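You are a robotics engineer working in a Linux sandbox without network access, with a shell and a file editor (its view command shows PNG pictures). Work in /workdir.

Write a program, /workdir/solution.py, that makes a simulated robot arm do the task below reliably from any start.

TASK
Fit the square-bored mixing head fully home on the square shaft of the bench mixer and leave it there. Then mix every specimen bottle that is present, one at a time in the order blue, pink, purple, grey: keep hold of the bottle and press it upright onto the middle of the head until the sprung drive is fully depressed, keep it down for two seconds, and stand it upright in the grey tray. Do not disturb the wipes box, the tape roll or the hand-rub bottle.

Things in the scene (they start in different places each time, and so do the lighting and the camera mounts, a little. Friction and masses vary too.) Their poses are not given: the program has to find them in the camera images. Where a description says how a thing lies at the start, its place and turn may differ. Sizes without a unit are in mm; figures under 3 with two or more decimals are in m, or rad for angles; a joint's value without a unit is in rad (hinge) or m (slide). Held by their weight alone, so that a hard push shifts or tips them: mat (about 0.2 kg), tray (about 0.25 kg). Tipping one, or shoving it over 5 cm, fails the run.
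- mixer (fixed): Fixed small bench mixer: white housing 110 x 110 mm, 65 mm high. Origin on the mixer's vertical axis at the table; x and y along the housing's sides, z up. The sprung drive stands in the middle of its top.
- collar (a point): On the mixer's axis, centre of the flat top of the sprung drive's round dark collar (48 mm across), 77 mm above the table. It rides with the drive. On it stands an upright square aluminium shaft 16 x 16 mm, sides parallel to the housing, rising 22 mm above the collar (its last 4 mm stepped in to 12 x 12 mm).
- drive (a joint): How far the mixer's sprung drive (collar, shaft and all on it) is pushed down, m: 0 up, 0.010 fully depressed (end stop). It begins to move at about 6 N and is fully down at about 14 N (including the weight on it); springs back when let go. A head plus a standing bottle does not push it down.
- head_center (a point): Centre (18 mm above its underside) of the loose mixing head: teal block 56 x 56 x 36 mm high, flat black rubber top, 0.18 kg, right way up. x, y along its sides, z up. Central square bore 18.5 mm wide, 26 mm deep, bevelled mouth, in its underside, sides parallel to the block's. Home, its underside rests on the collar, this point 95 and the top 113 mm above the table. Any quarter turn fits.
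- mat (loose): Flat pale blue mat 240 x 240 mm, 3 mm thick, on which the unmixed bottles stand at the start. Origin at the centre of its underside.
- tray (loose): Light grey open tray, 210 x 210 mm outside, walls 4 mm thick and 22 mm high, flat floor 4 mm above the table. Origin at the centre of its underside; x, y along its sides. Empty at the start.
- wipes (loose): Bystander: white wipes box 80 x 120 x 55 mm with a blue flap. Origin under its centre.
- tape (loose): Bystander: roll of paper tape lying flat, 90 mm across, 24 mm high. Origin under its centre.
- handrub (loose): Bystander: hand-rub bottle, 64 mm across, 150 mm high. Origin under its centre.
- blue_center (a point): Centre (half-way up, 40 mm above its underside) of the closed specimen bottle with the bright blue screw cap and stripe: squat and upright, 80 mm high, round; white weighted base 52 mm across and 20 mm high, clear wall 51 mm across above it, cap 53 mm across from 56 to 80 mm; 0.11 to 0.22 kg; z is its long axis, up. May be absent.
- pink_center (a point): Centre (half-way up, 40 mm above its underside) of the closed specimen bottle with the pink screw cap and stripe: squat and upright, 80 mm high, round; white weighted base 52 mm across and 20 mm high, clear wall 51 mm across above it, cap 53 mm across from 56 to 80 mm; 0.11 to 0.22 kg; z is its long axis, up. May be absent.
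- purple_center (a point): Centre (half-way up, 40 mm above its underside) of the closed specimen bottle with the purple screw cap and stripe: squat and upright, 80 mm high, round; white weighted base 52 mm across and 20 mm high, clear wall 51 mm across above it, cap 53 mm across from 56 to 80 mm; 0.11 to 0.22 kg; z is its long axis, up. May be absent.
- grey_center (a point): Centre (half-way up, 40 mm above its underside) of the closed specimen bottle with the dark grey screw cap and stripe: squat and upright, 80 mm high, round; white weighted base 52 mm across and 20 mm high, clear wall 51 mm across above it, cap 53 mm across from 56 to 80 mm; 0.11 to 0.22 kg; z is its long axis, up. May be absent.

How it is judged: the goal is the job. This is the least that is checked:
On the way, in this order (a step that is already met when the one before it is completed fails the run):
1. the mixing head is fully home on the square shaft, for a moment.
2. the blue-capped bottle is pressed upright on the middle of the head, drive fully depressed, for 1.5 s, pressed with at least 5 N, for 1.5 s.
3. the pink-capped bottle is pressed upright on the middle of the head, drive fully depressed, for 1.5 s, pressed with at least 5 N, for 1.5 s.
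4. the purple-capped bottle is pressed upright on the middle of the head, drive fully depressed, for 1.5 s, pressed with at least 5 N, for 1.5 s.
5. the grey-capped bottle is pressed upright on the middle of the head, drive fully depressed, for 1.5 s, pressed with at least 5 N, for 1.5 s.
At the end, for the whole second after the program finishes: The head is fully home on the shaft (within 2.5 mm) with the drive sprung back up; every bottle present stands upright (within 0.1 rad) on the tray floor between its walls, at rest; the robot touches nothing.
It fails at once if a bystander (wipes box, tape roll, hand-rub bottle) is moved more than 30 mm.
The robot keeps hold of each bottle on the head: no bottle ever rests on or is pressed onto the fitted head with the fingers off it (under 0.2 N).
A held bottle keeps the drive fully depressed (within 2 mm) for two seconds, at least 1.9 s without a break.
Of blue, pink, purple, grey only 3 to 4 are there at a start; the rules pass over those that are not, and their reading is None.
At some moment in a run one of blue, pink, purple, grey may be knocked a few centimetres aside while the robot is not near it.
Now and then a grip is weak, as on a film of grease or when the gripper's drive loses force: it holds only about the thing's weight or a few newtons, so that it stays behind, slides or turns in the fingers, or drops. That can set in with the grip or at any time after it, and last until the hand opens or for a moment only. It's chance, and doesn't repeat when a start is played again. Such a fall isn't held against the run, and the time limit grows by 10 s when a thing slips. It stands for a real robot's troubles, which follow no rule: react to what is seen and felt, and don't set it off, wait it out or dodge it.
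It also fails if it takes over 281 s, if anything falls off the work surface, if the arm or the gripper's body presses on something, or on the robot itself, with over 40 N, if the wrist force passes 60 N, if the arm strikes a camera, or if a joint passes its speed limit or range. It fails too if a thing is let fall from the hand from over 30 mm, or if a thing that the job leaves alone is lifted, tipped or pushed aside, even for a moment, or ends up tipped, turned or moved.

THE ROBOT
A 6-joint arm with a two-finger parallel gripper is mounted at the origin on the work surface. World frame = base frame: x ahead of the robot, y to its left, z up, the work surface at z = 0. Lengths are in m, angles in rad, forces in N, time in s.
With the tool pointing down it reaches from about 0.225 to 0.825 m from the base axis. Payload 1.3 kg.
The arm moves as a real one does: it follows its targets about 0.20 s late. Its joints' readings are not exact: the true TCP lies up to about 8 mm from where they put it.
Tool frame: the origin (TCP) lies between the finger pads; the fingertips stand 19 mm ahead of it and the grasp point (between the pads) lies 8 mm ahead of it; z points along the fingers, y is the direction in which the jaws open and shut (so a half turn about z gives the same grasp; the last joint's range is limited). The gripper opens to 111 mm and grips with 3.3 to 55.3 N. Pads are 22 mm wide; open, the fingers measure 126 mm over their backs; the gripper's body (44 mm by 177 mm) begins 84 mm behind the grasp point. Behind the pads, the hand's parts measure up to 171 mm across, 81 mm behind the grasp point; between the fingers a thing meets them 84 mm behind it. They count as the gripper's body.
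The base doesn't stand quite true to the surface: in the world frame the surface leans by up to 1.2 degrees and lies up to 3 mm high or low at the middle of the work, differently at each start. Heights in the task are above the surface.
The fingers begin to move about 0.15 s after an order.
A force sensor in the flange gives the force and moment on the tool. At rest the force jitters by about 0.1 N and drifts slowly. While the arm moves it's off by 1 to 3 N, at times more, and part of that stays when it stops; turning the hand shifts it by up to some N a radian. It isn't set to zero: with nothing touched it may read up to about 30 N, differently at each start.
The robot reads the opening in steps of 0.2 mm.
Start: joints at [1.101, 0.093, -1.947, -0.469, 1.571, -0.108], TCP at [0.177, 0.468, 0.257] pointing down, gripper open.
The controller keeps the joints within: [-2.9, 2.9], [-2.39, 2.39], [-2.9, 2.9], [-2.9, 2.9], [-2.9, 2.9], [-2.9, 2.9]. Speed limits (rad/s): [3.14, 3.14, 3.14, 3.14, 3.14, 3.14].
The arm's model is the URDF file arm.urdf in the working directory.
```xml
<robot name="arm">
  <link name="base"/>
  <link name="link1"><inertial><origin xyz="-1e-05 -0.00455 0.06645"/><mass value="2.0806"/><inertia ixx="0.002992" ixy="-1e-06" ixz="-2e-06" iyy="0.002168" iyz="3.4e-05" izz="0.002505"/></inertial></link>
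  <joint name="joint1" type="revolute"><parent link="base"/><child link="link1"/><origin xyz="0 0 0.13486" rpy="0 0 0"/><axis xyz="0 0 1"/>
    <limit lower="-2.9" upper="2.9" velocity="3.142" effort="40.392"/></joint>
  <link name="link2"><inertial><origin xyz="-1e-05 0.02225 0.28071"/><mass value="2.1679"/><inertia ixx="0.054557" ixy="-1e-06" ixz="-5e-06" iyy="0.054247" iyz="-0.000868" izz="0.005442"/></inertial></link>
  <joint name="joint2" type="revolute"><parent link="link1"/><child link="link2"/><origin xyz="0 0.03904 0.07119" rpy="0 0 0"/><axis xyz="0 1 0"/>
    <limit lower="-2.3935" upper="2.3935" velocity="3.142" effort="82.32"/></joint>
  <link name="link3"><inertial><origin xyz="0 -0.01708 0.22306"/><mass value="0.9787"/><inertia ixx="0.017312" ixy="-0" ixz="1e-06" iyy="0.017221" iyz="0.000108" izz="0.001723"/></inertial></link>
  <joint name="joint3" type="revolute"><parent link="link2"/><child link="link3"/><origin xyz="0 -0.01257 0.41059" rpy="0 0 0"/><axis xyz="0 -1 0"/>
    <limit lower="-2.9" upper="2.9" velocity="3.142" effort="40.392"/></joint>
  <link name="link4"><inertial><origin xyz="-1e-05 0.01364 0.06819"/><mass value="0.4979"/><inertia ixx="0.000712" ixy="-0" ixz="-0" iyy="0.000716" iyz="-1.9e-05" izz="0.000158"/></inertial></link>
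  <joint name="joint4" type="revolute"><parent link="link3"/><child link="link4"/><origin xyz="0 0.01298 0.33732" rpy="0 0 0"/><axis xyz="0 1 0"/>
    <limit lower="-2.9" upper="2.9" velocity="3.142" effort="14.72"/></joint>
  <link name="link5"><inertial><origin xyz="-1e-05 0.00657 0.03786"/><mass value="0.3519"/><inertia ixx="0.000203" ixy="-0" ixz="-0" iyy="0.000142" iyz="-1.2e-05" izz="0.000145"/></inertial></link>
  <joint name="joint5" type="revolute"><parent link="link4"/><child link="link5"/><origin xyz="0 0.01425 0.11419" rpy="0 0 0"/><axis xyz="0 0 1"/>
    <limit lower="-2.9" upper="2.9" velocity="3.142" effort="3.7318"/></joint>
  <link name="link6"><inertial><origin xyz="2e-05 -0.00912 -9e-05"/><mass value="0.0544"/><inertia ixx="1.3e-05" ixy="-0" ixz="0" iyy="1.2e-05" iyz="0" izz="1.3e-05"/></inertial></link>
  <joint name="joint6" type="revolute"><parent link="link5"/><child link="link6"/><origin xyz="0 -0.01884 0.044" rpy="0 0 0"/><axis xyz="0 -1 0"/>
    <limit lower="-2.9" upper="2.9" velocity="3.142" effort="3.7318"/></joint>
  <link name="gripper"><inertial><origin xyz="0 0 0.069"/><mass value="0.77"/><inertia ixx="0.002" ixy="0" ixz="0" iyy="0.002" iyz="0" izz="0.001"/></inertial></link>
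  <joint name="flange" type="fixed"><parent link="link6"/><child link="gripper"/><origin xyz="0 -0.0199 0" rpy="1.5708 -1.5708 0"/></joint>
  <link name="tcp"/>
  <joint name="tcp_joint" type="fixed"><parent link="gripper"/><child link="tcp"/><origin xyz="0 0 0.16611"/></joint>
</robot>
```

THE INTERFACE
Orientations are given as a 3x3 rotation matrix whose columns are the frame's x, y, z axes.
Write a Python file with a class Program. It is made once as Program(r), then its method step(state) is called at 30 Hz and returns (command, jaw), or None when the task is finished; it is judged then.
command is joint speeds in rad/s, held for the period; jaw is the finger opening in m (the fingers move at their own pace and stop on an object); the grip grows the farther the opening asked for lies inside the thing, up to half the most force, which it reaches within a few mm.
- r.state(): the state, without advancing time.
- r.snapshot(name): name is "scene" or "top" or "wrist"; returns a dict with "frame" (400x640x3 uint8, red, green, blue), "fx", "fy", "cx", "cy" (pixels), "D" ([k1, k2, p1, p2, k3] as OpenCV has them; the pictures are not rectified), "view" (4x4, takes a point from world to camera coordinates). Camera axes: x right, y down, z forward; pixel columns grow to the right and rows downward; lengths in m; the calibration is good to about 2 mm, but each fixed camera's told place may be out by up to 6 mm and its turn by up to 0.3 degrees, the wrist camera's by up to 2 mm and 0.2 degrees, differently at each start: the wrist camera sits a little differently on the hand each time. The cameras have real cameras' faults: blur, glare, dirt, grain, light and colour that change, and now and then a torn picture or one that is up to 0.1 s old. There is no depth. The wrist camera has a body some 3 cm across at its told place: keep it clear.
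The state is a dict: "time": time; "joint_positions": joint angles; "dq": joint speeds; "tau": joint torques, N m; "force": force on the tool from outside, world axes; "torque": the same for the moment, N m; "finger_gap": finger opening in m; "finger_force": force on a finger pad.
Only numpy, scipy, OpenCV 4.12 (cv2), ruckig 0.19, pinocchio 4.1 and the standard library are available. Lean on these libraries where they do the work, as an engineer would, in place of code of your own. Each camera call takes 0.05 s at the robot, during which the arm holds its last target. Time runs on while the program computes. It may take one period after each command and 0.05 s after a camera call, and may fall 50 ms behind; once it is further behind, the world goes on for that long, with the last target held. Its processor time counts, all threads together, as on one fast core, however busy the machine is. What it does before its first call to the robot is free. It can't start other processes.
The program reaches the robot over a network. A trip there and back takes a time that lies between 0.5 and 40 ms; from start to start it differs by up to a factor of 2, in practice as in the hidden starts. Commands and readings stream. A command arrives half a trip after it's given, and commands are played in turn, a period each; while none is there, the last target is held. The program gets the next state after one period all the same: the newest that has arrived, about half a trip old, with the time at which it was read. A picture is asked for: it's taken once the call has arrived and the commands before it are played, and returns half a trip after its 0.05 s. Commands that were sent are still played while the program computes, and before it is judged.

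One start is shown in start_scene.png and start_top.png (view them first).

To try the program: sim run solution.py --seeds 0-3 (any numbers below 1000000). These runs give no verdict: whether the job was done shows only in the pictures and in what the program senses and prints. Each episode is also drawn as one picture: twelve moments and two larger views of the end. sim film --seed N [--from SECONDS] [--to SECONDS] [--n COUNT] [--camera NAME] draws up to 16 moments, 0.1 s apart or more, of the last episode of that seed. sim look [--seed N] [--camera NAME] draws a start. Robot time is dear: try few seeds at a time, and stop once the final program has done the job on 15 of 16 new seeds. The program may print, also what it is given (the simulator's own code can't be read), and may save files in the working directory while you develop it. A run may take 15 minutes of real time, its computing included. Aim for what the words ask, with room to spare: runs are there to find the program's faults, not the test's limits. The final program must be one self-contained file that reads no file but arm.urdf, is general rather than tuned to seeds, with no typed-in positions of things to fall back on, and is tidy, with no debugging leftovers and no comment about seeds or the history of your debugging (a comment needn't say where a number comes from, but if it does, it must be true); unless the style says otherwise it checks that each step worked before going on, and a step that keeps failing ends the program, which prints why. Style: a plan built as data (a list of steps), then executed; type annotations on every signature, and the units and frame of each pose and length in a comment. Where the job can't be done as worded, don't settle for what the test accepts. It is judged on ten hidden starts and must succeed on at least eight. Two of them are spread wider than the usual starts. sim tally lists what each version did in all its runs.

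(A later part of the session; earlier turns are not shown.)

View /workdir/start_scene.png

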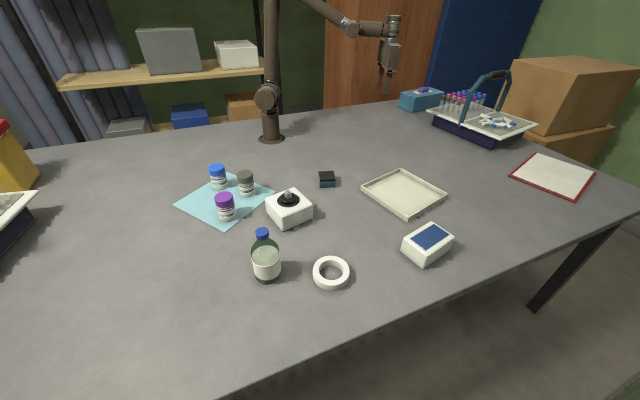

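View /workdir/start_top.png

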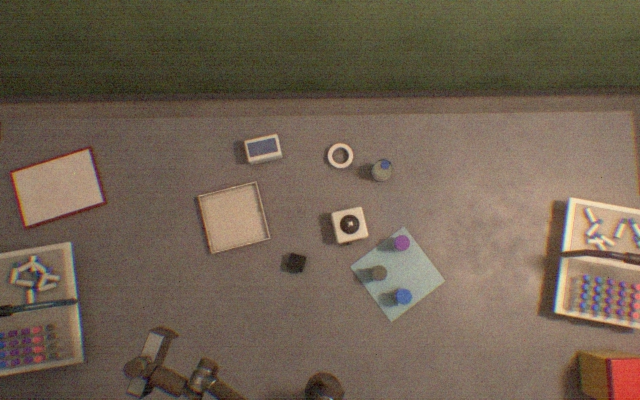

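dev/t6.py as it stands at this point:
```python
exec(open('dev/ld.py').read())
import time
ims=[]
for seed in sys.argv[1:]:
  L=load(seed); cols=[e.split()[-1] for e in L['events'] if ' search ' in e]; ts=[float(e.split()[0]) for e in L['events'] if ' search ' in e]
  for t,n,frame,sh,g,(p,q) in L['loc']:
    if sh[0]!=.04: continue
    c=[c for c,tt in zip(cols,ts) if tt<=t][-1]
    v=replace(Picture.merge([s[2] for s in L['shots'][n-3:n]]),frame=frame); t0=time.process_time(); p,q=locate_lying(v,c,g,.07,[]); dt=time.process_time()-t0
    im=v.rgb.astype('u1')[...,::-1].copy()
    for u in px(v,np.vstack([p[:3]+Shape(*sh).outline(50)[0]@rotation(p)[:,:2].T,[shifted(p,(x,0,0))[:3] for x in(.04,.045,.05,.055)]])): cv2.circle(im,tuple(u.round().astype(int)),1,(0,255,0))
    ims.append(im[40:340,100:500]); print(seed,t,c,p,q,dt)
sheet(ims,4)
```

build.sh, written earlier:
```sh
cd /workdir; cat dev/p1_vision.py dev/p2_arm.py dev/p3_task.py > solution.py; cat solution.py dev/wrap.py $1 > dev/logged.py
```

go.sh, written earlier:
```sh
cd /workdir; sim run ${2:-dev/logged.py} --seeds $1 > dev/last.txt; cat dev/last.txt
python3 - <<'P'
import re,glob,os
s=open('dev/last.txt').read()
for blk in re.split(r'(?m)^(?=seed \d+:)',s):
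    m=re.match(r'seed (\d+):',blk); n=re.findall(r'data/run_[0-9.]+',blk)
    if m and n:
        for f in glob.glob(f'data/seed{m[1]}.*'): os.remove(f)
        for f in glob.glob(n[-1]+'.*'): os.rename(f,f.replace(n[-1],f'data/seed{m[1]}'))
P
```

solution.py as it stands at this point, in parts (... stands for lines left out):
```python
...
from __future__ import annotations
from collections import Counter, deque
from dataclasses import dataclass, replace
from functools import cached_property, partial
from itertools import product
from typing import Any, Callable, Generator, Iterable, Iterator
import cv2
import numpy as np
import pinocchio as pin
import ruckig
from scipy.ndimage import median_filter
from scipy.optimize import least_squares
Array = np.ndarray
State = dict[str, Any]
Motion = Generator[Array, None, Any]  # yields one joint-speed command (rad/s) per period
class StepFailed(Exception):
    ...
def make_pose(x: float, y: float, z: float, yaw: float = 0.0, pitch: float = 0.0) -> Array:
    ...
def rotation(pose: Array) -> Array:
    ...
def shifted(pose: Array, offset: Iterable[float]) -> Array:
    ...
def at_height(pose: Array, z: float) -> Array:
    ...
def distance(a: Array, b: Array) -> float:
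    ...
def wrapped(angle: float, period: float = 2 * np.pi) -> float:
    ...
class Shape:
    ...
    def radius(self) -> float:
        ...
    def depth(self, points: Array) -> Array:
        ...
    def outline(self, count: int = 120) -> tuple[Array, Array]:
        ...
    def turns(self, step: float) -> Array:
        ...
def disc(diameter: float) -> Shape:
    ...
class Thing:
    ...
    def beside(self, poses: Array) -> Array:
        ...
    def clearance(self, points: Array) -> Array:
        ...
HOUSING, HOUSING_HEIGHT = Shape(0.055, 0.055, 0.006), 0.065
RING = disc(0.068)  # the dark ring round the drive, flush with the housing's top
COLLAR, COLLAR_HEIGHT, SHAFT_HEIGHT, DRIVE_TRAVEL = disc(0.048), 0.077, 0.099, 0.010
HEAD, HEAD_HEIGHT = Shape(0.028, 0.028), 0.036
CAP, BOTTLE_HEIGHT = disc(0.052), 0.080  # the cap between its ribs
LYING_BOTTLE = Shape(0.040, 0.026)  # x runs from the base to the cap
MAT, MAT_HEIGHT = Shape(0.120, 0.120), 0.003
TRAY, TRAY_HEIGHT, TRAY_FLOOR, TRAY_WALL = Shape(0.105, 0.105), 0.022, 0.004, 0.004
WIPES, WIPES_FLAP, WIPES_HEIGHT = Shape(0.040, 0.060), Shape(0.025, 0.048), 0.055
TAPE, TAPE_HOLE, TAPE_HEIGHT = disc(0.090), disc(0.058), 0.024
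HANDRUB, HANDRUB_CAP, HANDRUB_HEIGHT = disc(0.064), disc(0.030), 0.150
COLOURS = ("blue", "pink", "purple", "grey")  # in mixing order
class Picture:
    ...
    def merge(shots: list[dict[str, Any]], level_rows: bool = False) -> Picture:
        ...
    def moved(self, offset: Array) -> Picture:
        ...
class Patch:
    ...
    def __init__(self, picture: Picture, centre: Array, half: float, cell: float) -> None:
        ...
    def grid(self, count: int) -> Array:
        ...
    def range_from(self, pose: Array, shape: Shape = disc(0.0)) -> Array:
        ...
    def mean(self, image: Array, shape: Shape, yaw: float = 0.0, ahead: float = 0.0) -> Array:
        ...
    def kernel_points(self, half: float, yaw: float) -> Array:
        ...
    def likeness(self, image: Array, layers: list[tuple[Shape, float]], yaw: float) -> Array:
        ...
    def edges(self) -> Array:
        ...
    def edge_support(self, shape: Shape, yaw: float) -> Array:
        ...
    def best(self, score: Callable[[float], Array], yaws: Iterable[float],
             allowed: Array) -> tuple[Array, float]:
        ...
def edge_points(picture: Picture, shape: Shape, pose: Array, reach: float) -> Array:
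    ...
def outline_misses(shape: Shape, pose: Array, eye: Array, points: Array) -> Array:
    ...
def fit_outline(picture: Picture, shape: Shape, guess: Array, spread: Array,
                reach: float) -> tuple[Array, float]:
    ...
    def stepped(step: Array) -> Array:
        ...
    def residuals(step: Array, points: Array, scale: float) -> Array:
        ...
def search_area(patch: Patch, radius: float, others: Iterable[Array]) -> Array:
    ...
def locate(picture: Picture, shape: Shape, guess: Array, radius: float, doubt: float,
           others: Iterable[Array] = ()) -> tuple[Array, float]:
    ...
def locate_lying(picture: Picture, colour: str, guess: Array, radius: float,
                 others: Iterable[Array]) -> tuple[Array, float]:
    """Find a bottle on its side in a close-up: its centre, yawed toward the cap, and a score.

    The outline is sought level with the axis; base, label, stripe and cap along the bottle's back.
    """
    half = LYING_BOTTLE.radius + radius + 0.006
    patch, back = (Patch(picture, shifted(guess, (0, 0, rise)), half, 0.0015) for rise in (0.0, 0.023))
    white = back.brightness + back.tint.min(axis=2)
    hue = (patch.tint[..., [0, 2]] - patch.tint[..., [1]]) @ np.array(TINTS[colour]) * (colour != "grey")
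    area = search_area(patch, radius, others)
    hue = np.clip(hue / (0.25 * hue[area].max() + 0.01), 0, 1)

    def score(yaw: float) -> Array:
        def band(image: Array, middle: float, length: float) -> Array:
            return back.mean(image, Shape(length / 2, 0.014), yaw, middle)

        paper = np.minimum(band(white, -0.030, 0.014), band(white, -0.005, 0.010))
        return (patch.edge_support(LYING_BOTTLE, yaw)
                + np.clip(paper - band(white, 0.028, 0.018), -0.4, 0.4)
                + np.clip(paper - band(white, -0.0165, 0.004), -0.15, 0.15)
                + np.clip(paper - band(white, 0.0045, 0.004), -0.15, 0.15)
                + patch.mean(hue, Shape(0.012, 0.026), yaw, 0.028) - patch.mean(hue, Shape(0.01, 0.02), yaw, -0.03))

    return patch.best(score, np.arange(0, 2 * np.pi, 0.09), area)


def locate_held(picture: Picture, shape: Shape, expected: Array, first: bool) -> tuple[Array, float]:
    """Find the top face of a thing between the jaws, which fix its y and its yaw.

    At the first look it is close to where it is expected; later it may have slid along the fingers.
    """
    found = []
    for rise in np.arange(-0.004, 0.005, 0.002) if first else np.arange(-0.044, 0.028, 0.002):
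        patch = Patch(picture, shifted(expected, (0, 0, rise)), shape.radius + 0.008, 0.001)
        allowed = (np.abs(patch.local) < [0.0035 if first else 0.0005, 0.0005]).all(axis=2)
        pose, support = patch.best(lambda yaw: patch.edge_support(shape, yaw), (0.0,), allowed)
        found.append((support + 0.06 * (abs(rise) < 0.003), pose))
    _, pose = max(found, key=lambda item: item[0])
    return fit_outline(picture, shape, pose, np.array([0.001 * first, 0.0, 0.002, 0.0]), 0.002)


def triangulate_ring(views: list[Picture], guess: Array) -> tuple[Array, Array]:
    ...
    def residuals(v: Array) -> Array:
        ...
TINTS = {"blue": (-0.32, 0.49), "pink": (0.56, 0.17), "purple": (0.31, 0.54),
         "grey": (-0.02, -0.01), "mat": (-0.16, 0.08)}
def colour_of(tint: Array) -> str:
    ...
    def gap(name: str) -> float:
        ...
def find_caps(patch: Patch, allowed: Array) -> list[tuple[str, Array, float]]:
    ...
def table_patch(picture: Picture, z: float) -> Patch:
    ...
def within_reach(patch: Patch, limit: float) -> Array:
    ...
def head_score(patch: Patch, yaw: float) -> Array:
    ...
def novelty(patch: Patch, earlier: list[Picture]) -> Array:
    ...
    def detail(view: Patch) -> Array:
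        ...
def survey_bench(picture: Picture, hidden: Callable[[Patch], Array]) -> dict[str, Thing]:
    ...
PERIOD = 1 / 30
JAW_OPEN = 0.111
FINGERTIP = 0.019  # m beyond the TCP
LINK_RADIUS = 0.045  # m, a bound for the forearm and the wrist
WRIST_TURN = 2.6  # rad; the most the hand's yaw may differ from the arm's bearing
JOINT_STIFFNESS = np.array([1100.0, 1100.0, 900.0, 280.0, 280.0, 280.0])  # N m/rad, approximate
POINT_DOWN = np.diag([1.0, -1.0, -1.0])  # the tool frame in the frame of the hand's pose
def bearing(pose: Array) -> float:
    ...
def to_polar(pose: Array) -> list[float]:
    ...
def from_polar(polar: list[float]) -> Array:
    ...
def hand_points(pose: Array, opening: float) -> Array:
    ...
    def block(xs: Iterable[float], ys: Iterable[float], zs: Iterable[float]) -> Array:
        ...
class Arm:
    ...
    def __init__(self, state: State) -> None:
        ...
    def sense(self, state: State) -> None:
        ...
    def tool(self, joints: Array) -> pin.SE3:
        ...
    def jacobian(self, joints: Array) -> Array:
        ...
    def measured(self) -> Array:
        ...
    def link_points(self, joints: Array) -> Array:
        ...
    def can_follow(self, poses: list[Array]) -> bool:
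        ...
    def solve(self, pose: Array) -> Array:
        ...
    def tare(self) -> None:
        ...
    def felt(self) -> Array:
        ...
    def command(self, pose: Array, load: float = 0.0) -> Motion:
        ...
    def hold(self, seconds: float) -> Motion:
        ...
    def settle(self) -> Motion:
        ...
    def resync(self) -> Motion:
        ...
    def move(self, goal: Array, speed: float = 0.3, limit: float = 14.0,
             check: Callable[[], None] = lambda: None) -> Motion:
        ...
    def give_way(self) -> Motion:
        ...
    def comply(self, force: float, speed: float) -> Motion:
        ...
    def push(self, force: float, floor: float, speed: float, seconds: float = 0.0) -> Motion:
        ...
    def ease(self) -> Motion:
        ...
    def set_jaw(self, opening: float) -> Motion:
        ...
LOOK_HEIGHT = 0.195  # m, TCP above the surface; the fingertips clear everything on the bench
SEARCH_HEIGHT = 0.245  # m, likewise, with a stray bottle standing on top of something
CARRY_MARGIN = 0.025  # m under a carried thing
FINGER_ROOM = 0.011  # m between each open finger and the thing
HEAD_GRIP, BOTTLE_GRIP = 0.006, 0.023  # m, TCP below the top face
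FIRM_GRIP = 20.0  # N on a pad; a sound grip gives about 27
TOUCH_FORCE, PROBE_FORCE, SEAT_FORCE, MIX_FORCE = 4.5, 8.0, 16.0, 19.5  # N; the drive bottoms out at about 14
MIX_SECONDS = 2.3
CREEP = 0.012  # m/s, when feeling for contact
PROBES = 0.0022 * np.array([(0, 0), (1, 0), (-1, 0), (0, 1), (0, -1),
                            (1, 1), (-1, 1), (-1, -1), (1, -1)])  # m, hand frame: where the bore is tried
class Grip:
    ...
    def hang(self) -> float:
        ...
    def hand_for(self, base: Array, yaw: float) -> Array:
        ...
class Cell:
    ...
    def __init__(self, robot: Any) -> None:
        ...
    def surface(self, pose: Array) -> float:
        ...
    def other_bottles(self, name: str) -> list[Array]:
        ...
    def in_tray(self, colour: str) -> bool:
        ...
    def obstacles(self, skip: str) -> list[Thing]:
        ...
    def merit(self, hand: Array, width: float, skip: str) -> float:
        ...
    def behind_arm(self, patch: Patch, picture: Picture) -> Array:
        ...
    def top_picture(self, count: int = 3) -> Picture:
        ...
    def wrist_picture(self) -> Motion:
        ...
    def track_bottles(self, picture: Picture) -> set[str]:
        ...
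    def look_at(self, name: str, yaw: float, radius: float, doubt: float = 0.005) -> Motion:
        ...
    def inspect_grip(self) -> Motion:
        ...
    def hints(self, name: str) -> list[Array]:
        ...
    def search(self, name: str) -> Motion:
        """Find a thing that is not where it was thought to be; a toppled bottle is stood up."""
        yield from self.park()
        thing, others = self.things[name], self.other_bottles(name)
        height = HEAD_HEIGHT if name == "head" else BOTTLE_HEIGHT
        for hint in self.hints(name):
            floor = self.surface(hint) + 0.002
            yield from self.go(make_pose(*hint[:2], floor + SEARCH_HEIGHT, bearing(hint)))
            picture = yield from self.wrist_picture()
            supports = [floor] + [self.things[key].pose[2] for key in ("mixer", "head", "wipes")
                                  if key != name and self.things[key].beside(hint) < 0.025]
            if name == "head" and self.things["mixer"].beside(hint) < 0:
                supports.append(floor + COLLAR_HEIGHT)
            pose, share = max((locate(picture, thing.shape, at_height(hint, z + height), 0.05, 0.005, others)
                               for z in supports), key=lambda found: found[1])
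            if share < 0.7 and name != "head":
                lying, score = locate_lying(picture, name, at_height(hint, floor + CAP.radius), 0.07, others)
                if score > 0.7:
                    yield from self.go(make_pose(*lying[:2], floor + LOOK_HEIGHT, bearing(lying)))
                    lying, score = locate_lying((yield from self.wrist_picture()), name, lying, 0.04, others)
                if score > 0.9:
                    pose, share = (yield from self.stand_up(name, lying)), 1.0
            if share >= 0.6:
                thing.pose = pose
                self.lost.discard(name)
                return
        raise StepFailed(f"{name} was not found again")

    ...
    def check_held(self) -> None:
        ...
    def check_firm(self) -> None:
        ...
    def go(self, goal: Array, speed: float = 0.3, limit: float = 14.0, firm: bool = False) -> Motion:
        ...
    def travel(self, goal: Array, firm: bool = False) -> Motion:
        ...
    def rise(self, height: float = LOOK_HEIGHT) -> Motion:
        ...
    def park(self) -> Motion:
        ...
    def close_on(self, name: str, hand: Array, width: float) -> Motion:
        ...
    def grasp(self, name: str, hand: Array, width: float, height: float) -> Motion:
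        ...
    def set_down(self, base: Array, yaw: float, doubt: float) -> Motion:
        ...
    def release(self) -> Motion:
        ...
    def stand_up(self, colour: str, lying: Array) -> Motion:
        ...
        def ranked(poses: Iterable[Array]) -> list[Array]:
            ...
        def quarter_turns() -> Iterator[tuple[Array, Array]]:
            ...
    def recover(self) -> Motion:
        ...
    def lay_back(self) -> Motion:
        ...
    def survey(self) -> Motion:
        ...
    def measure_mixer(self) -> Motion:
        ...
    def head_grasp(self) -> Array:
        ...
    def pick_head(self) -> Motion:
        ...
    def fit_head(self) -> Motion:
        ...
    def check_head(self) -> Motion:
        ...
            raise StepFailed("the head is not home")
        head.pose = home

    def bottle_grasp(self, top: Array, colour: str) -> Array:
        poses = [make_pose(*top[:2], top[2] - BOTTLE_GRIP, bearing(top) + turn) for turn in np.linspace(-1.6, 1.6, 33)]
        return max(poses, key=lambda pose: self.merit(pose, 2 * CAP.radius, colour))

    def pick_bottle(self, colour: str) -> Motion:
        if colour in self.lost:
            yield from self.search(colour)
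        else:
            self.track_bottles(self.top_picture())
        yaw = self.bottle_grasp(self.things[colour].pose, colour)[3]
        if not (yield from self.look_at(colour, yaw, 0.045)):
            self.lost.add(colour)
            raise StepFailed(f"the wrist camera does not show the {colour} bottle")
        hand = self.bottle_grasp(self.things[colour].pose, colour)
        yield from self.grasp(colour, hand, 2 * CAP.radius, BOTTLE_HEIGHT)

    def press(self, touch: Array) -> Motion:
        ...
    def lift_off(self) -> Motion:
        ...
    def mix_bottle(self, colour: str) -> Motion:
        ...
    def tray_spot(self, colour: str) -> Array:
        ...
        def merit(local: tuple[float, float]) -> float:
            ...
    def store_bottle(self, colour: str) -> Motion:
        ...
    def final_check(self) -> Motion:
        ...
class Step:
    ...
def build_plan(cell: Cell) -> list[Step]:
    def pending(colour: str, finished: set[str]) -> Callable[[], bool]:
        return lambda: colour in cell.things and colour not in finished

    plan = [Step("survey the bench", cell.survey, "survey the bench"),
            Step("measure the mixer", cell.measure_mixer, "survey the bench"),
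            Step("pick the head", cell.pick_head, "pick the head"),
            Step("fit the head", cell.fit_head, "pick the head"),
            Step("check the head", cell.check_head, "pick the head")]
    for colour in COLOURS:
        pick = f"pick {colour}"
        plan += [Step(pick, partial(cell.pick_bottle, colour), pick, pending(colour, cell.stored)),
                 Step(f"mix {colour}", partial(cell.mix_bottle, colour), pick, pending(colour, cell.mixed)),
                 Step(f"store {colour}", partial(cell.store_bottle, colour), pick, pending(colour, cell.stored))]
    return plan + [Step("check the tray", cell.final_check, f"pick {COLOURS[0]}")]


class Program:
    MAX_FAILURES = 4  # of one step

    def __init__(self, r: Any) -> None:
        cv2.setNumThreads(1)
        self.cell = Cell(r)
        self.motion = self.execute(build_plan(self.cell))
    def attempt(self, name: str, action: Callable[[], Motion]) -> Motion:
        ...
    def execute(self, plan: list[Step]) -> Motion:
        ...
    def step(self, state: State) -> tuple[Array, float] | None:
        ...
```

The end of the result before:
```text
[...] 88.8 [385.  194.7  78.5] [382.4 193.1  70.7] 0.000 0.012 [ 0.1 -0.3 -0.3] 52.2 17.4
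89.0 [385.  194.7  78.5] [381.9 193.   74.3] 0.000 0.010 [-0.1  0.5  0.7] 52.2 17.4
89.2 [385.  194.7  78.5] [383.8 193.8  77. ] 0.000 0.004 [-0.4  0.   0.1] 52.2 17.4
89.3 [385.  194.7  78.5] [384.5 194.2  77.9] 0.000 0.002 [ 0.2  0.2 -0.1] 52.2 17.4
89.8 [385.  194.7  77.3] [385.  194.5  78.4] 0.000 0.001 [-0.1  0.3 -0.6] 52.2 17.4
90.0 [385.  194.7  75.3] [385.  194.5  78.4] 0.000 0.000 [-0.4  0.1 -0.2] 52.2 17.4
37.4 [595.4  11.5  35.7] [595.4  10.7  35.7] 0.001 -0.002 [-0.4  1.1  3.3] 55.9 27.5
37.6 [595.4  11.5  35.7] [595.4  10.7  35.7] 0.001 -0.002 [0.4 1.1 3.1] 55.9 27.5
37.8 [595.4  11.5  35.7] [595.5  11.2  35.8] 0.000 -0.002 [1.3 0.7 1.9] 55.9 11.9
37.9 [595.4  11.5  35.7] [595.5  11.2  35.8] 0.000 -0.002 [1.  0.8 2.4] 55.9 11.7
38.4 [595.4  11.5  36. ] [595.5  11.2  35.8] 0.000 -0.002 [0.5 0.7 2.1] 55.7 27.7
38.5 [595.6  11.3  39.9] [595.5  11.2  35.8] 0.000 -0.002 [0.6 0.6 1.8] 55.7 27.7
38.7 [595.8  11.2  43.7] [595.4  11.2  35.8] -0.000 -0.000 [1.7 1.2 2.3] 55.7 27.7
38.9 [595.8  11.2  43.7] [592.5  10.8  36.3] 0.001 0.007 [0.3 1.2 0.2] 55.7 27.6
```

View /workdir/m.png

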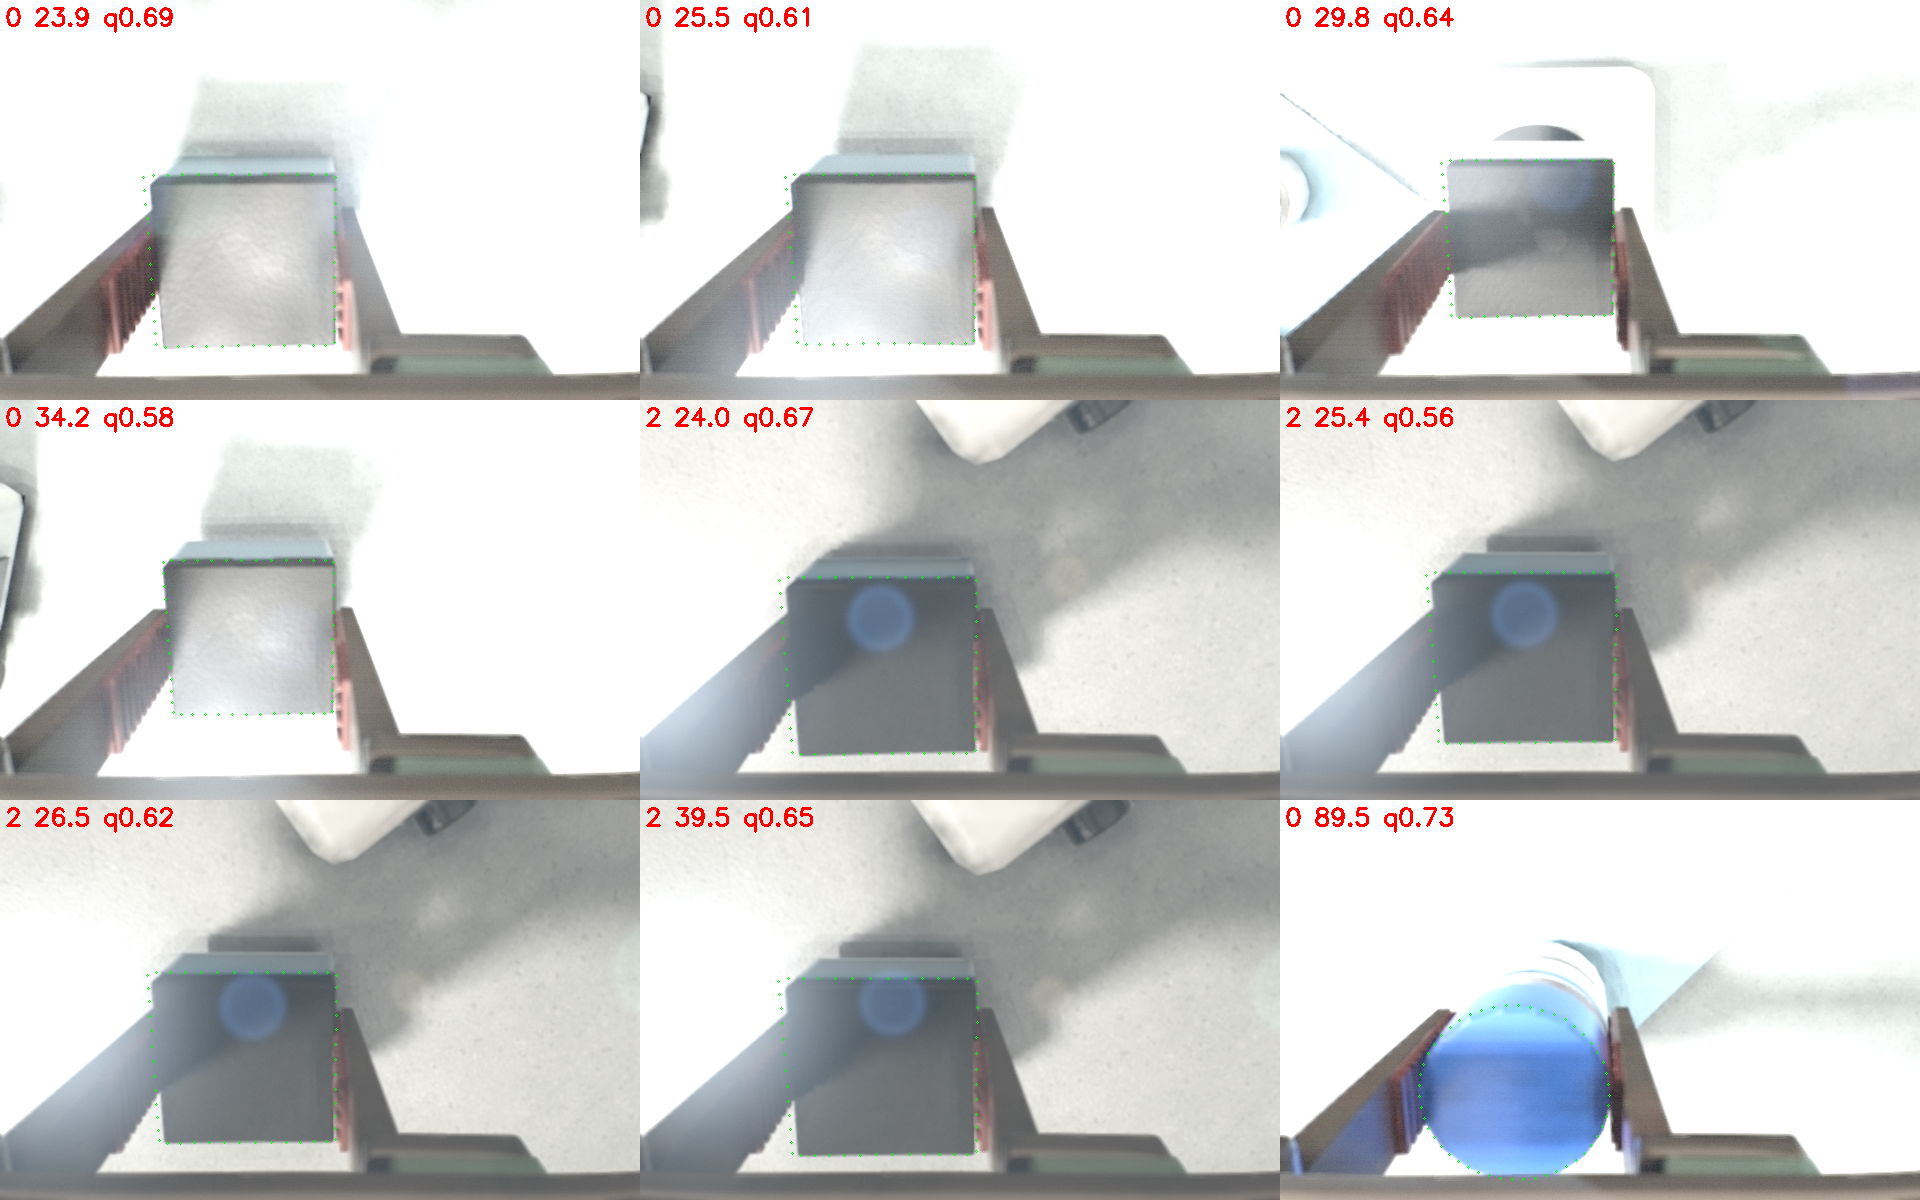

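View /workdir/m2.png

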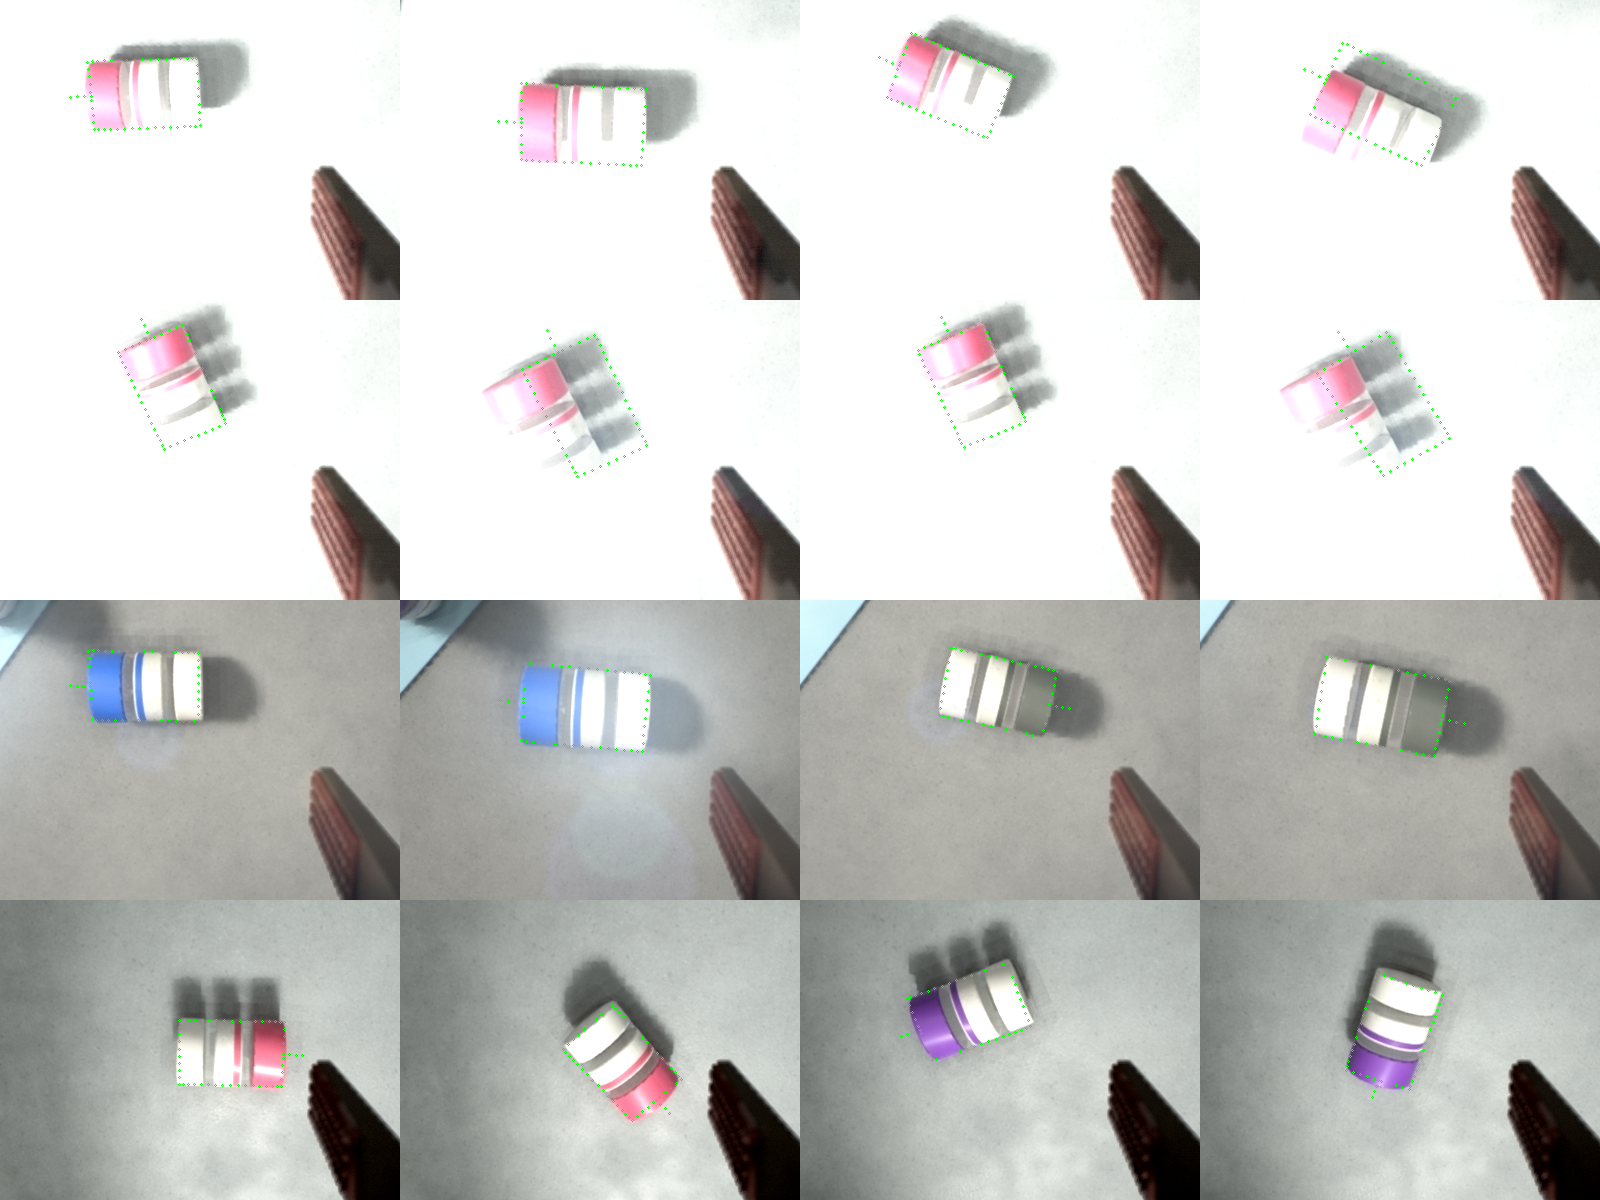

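```bash
cd /workdir; python3 - <<'E'
exec(open('dev/ed.py').read())
between(V,'    hue = np.clip(hue','def locate_held','''    hue = np.clip(hue / (0.15 * hue[area].max() + 0.01), 0, 1)

    def pattern(yaw: float) -> Array:
        def band(middle: float, length: float) -> Array:
            return back.mean(white, Shape(length / 2, 0.014), yaw, middle)

        paper = np.minimum(band(-0.030, 0.014), band(-0.005, 0.010))
        return (patch.edge_support(LYING_BOTTLE, yaw) + np.clip(paper - band(0.028, 0.018), -0.4, 0.4)
                + np.clip(paper - band(-0.0165, 0.004), -0.15, 0.15)
                + np.clip(paper - band(0.0045, 0.004), -0.15, 0.15))

    pose, _ = patch.best(lambda yaw: pattern(yaw) + 2 * patch.mean(hue, Shape(0.012, 0.026), yaw, 0.028),
                         np.arange(0, 2 * np.pi, 0.09), area)
    return patch.best(pattern, (pose[3] - guess[3],), patch.range_from(pose) < 0.001)


''')
E
sh dev/build.sh; python3 dev/t6.py 0 2 4 | cut -c1-90
python3 - <<'E'
exec(open('dev/ld.py').read())
for seed in (0,2,3,4):
  L=load(seed); o=[]
  for t,n,frame,sh,g,(p,q) in L['loc']:
    if sh[0]!=.026 or frame[2,3]-p[2]<.2 or q<.6: continue
    v=replace(Picture.merge([s[2] for s in L['shots'][n-3:n]]),frame=frame); c=[e.split()[-1] for e in L['events'] if 'pick_bottle' in e and float(e.split()[0])<t-.1][-1]
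    o.append((round(q,2),round(locate_lying(v,c,p-[0,0,.054,0,0],.04,[])[1],2)))
    if len(o)>5: break
  print(seed,[(float(a),b) for a,b in o])
E
```

View /workdir/m.png

```text
0 141.425 pink [0.3875 0.003  0.0401 1.53   0.    ] 0.8518106937408447 0.93124232
0 143.9417 pink [0.3876 0.0031 0.0401 1.53   0.    ] 0.924217164516449 0.8847305489999999
0 161.7667 pink [ 0.3935 -0.0075  0.0401  1.08    0.    ] 0.8840330839157104 0.90730985000
0 164.3667 pink [ 0.3947 -0.0074  0.0401  1.08    0.    ] 0.8421469926834106 0.91434188999
0 182.1333 pink [ 0.389  -0.0405  0.0401  0.27    0.    ] 0.7552191615104675 0.91219880900
0 184.6583 pink [ 0.389  -0.0404  0.0401  0.27    0.    ] 0.6117720007896423 0.88712333000
0 199.5 pink [ 0.386  -0.0405  0.0401  0.27    0.    ] 0.7669636011123657 0.91067208999999
0 202.05 pink [ 0.387  -0.0401  0.0401  0.27    0.    ] 0.6109421849250793 0.9081083400000
2 116.3583 blue [0.389  0.0195 0.0339 1.53   0.    ] 1.3745243549346924 0.8873875990000002
2 118.8917 blue [0.3889 0.018  0.0339 1.53   0.    ] 1.2666237354278564 0.9282693599999998
2 209.2917 grey [ 0.383  -0.0075  0.0339  4.5     0.    ] 1.3402336835861206 0.91196438999
2 211.8333 grey [ 0.383  -0.0075  0.0339  4.5     0.    ] 1.3197239637374878 0.86729742999
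4 71.0583 pink [ 0.3875 -0.003   0.0371  4.77    0.    ] 1.1906288862228394 0.898708608999
4 87.8667 pink [0.3665 0.003  0.0371 3.96   0.    ] 1.2326627969741821 0.9130979299999993
4 155.1917 purple [0.3785 0.006  0.0371 1.89   0.    ] 1.236127495765686 0.905003650000001
4 172.7 purple [ 0.362  -0.015   0.0371  2.79    0.    ] 1.2875165939331055 0.896626220000
0 [(0.82, 0.72), (0.86, 0.7), (1.0, 0.72), (0.76, 0.41)]
2 [(0.92, 0.24), (0.86, 0.79), (0.96, 0.66), (0.95, 0.83), (0.88, 0.76), (0.92, 0.42)]
3 [(0.9, 0.82), (0.94, 0.66), (0.84, 0.73), (0.65, 0.78), (0.8, 0.71), (0.83, 0.73)]
4 [(0.88, 0.46), (1.0, 0.09), (0.99, 0.61), (0.98, 0.52), (0.98, 0.86), (0.9, 0.74)]
```

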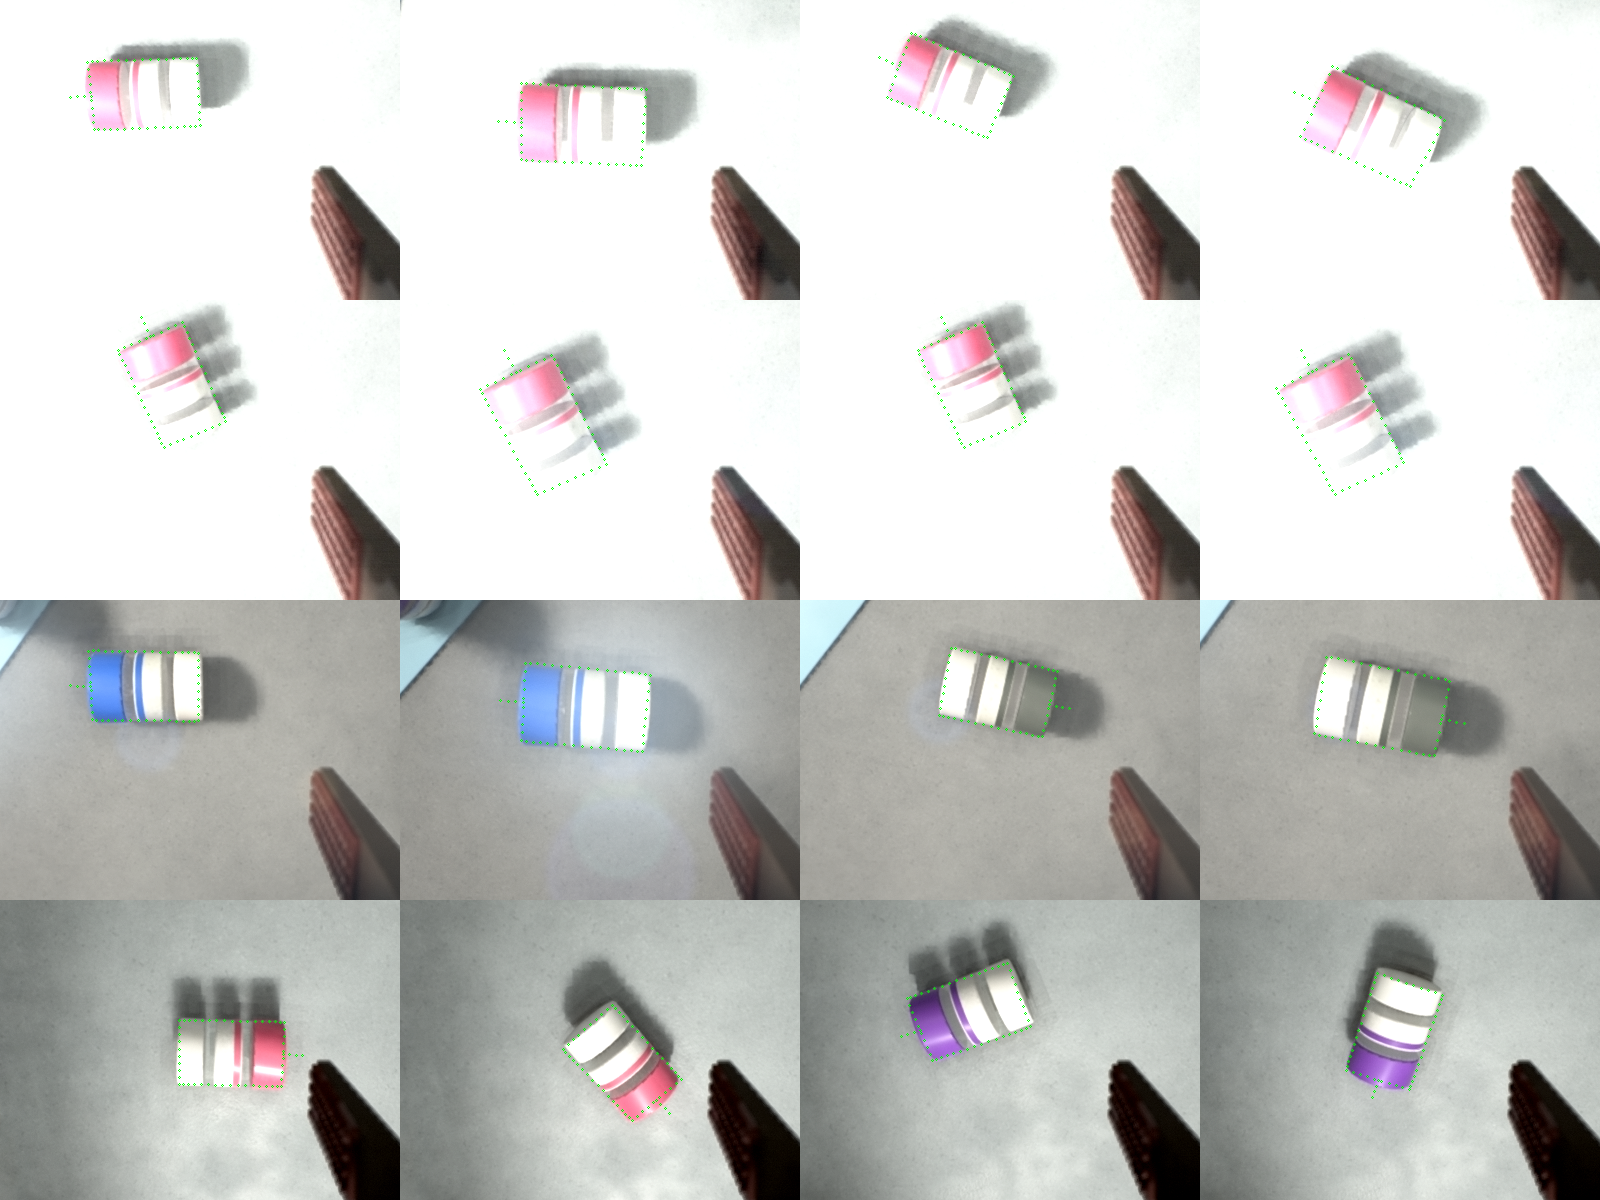

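```bash
cd /workdir; python3 - <<'E'
exec(open('dev/ed.py').read())
between(T,'''            if share < 0.7 and name''','            if share >= 0.6:','''            if share < 0.75 and name != "head":
                lying, score = locate_lying(picture, name, at_height(hint, floor + CAP.radius), 0.07, others)
                if score > max(0.7, share + 0.15):
                    yield from self.go(make_pose(*lying[:2], floor + LOOK_HEIGHT, bearing(lying)))
                    lying, _ = locate_lying((yield from self.wrist_picture()), name, lying, 0.03, others)
                    pose, share = (yield from self.stand_up(name, lying)), 1.0
''')
sub(T,"MAX_FAILURES = 4","MAX_FAILURES = 5")
E
sh dev/build.sh; rm -f data/p1_* data/salv.pkl; time sh dev/go.sh 11,22,29,36,42,44,16,13
cat > dev/sm.py <<'E'
import sys,re,pickle,numpy as np
for s in sys.argv[1:]:
    E=open(f'data/seed{s}.txt').read().splitlines(); S=pickle.load(open(f'data/seed{s}.pkl','rb'))['states']
    print('==',s,'probes',sum('push' in e and '[8.' in e for e in E),'| min share',min(float(e.split()[-1]) for e in E if ' locate ' in e),'held',min(float(e.split()[-1]) for e in E if 'locate_held' in e),
      '| slid',[(e.split()[0],round(float(re.search(r'ret (\S+)',e)[1])*1e3)) for e in E if 'ret ' in e and 'ret 0.0 ' not in e])
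    z=lambda e:float(re.search(r'at \[\s*\S+\s+\S+\s+(\S+)',e)[1])
    P=[e for e in E if ' push ' in e]
    for a,b in zip(P,P[1:]):
        if '[19.5' in b or '[16.' in b:
            t=float(b.split()[0]); W=[x for x in S if t-2.2<x[0]['time']<t]; F=np.array([x[4] for x in W]); Z=np.array([x[5][2] for x in W])
            print('   ',t,b.split()[2],f"travel {1e3*(z(a)-z(b)):.1f} above floor {1e3*(z(b)-float(re.search(r'push \S+ \[\S+\s+(\S+)',b)[1])):.1f}", f"Fmin {F[:,2].min():.1f} lat {np.abs(F[:,:2]).max():.1f} dz {np.ptp(Z)*1e3:.1f}" if '19.5' in b else 'head')
E
python3 dev/sm.py 11 22 29 36 42 44 16 13
```

```text
seed 11: ran (167.02 s, 9.12 s of it while the program computed)
  peaks (forces smoothed over 0.04 s; joint_speed as a share of its limit): {'wrist_N': 18.68, 'joint_speed': 0.4}
  printed:
    Done: the head is fitted; mixed and stored: blue, pink, purple, grey
    data/run_1799224371.04
seed 22: ran (194.29 s, 10.9 s of it while the program computed)
  peaks (forces smoothed over 0.04 s; joint_speed as a share of its limit): {'wrist_N': 19.32, 'joint_speed': 0.39}
  printed:
    110.4 s, pick purple: the grip on purple has gone weak
    153.6 s, pick grey: the grip on grey has gone weak
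    Done: the head is fitted; mixed and stored: blue, pink, purple, grey
    data/run_1799224407.22
seed 29: ran (103.46 s, 7.81 s of it while the program computed)
  peaks (forces smoothed over 0.04 s; joint_speed as a share of its limit): {'wrist_N': 19.02, 'joint_speed': 0.39}
  printed:
    73.4 s, pick pink: the hand ran into something
    80.9 s, pick pink: pink slid in the fingers
    91.0 s, pick pink: the hand ran into something
    96.0 s, pick pink: the hand ran into something
    101.0 s, pick pink: the hand ran into something
    Stopped: 'pick pink' keeps failing.
    data/run_1799224307.36
seed 36: ran (171.5 s, 9.9 s of it while the program computed)
  peaks (forces smoothed over 0.04 s; joint_speed as a share of its limit): {'wrist_N': 19.18, 'joint_speed': 0.39}
  printed:
    Done: the head is fitted; mixed and stored: blue, pink, purple, grey
    data/run_1799224382.30
seed 42: ran (141.45 s, 7.82 s of it while the program computed)
  peaks (forces smoothed over 0.04 s; joint_speed as a share of its limit): {'wrist_N': 18.01, 'joint_speed': 0.39}
  printed:
    Done: the head is fitted; mixed and stored: blue, pink, purple
    data/run_1799224465.48
seed 44: ran (181.82 s, 10.27 s of it while the program computed)
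  peaks (forces smoothed over 0.04 s; joint_speed as a share of its limit): {'wrist_N': 19.81, 'joint_speed': 0.39}
  printed:
    142.0 s, pick grey: grey slid in the fingers
    Done: the head is fitted; mixed and stored: blue, pink, purple, grey
    data/run_1799224569.10
seed 16: ran (170.44 s, 9.45 s of it while the program computed)
  peaks (forces smoothed over 0.04 s; joint_speed as a share of its limit): {'wrist_N': 19.5, 'joint_speed': 0.4}
  printed:
    Done: the head is fitted; mixed and stored: blue, pink, purple, grey
    data/run_1799224570.66
seed 13: ran (26.79 s, 14.84 s of it while the program computed)
  peaks (forces smoothed over 0.04 s; joint_speed as a share of its limit): {'wrist_N': 2.3, 'joint_speed': 0.39}
  printed:
    10.7 s, measure the mixer: the hand ran into something
    11.1 s, survey the bench: the top camera does not show the tape
    14.0 s, survey the bench: the top camera does not show the tape
    17.0 s, survey the bench: the top camera does not show the tape
    20.0 s, survey the bench: the top camera does not show the tape
    22.8 s, survey the bench: the top camera does not show the tape
    Stopped: 'survey the bench' keeps failing.
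    data/run_1799224453.47
seed 11 drawn, picture: /workdir/pics/film_22_11.png
seed 13 drawn, picture: /workdir/pics/film_22_13.png
seed 16 drawn, picture: /workdir/pics/film_22_16.png
seed 22 drawn, picture: /workdir/pics/film_22_22.png
seed 29 drawn, picture: /workdir/pics/film_22_29.png
seed 36 drawn, picture: /workdir/pics/film_22_36.png
seed 42 drawn, picture: /workdir/pics/film_22_42.png
seed 44 drawn, picture: /workdir/pics/film_22_44.png
8 run
== 11 probes 1 | min share 0.68 held 0.46 | slid [('95.3', -5)]
    33.5 True travel 14.1 above floor 11.6 head
    58.0 True travel 10.3 above floor 18.5 Fmin 16.7 lat 3.7 dz 0.0
    88.8 True travel 8.8 above floor 20.2 Fmin 17.1 lat 3.7 dz 0.1
    119.0 True travel 8.5 above floor 14.4 Fmin 16.8 lat 2.7 dz 0.0
    150.6 True travel 8.6 above floor 18.1 Fmin 16.9 lat 3.2 dz 0.0
== 22 probes 1 | min share 0.75 held 0.37 | slid [('169.1', -14), ('179.0', 5), ('183.6', 8)]
    33.1 True travel 17.3 above floor 8.4 head
    57.8 True travel 9.7 above floor 15.0 Fmin 17.0 lat 2.3 dz 0.1
    90.2 True travel 10.3 above floor 13.3 Fmin 16.9 lat 3.5 dz 0.1
    132.0 True travel 9.0 above floor 13.9 Fmin 17.3 lat 3.8 dz 0.0
    176.6 True travel 8.7 above floor 16.3 Fmin 17.3 lat 3.4 dz 0.1
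== 29 probes 1 | min share 0.65 held 0.48 | slid [('80.9', -41)]
    34.0 True travel 15.4 above floor 10.2 head
    58.6 True travel 9.8 above floor 21.3 Fmin 17.5 lat 3.8 dz 0.1
== 36 probes 1 | min share 0.76 held 0.42 | slid [('143.8', -23), ('159.4', 16)]
    32.6 True travel 18.0 above floor 7.7 head
    55.7 True travel 9.4 above floor 16.7 Fmin 17.2 lat 3.6 dz 0.1
    87.1 True travel 8.7 above floor 17.5 Fmin 17.3 lat 3.8 dz 0.1
    118.2 True travel 8.8 above floor 13.8 Fmin 17.4 lat 3.3 dz 0.0
    152.1 True travel 8.3 above floor 16.6 Fmin 16.9 lat 3.0 dz 0.1
== 42 probes 1 | min share 0.78 held 0.38 | slid []
    33.0 True travel 16.1 above floor 9.7 head
    56.9 True travel 9.3 above floor 16.3 Fmin 17.3 lat 2.9 dz 0.1
    89.6 True travel 8.9 above floor 14.7 Fmin 16.9 lat 3.4 dz 0.0
    124.0 True travel 9.6 above floor 12.3 Fmin 17.4 lat 1.7 dz 0.0
== 44 probes 1 | min share 0.62 held 0.4 | slid [('142.0', -13), ('164.8', 5)]
    34.1 True travel 18.0 above floor 7.7 head
    57.9 True travel 10.1 above floor 18.5 Fmin 17.1 lat 2.5 dz 0.1
    88.4 True travel 9.0 above floor 17.5 Fmin 17.2 lat 4.2 dz 0.0
    119.5 True travel 10.3 above floor 19.8 Fmin 16.9 lat 3.0 dz 0.0
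    164.3 True travel 8.9 above floor 12.6 Fmin 17.0 lat 4.4 dz 0.1
== 16 probes 1 | min share 0.73 held 0.38 | slid []
    33.8 True travel 16.2 above floor 9.6 head
    58.6 True travel 10.2 above floor 13.6 Fmin 17.1 lat 2.9 dz 0.0
    90.3 True travel 8.9 above floor 15.0 Fmin 17.3 lat 1.6 dz 0.0
    120.6 True travel 8.7 above floor 14.1 Fmin 17.0 lat 4.1 dz 0.0
    153.1 True travel 8.2 above floor 15.1 Fmin 17.1 lat 2.6 dz 0.0

real	6m29.047s
user	0m0.046s
sys	0m0.016s
Traceback (most recent call last):
  File "/workdir/dev/sm.py", line 4, in <module>
    print('==',s,'probes',sum('push' in e and '[8.' in e for e in E),'| min share',min(float(e.split()[-1]) for e in E if ' locate ' in e),'held',min(float(e.split()[-1]) for e in E if 'locate_held' in e),
                                                                                   ~~~^^^^^^^^^^^^^^^^^^^^^^^^^^^^^^^^^^^^^^^^^^^^^^^^^^^^
ValueError: min() iterable argument is empty
```

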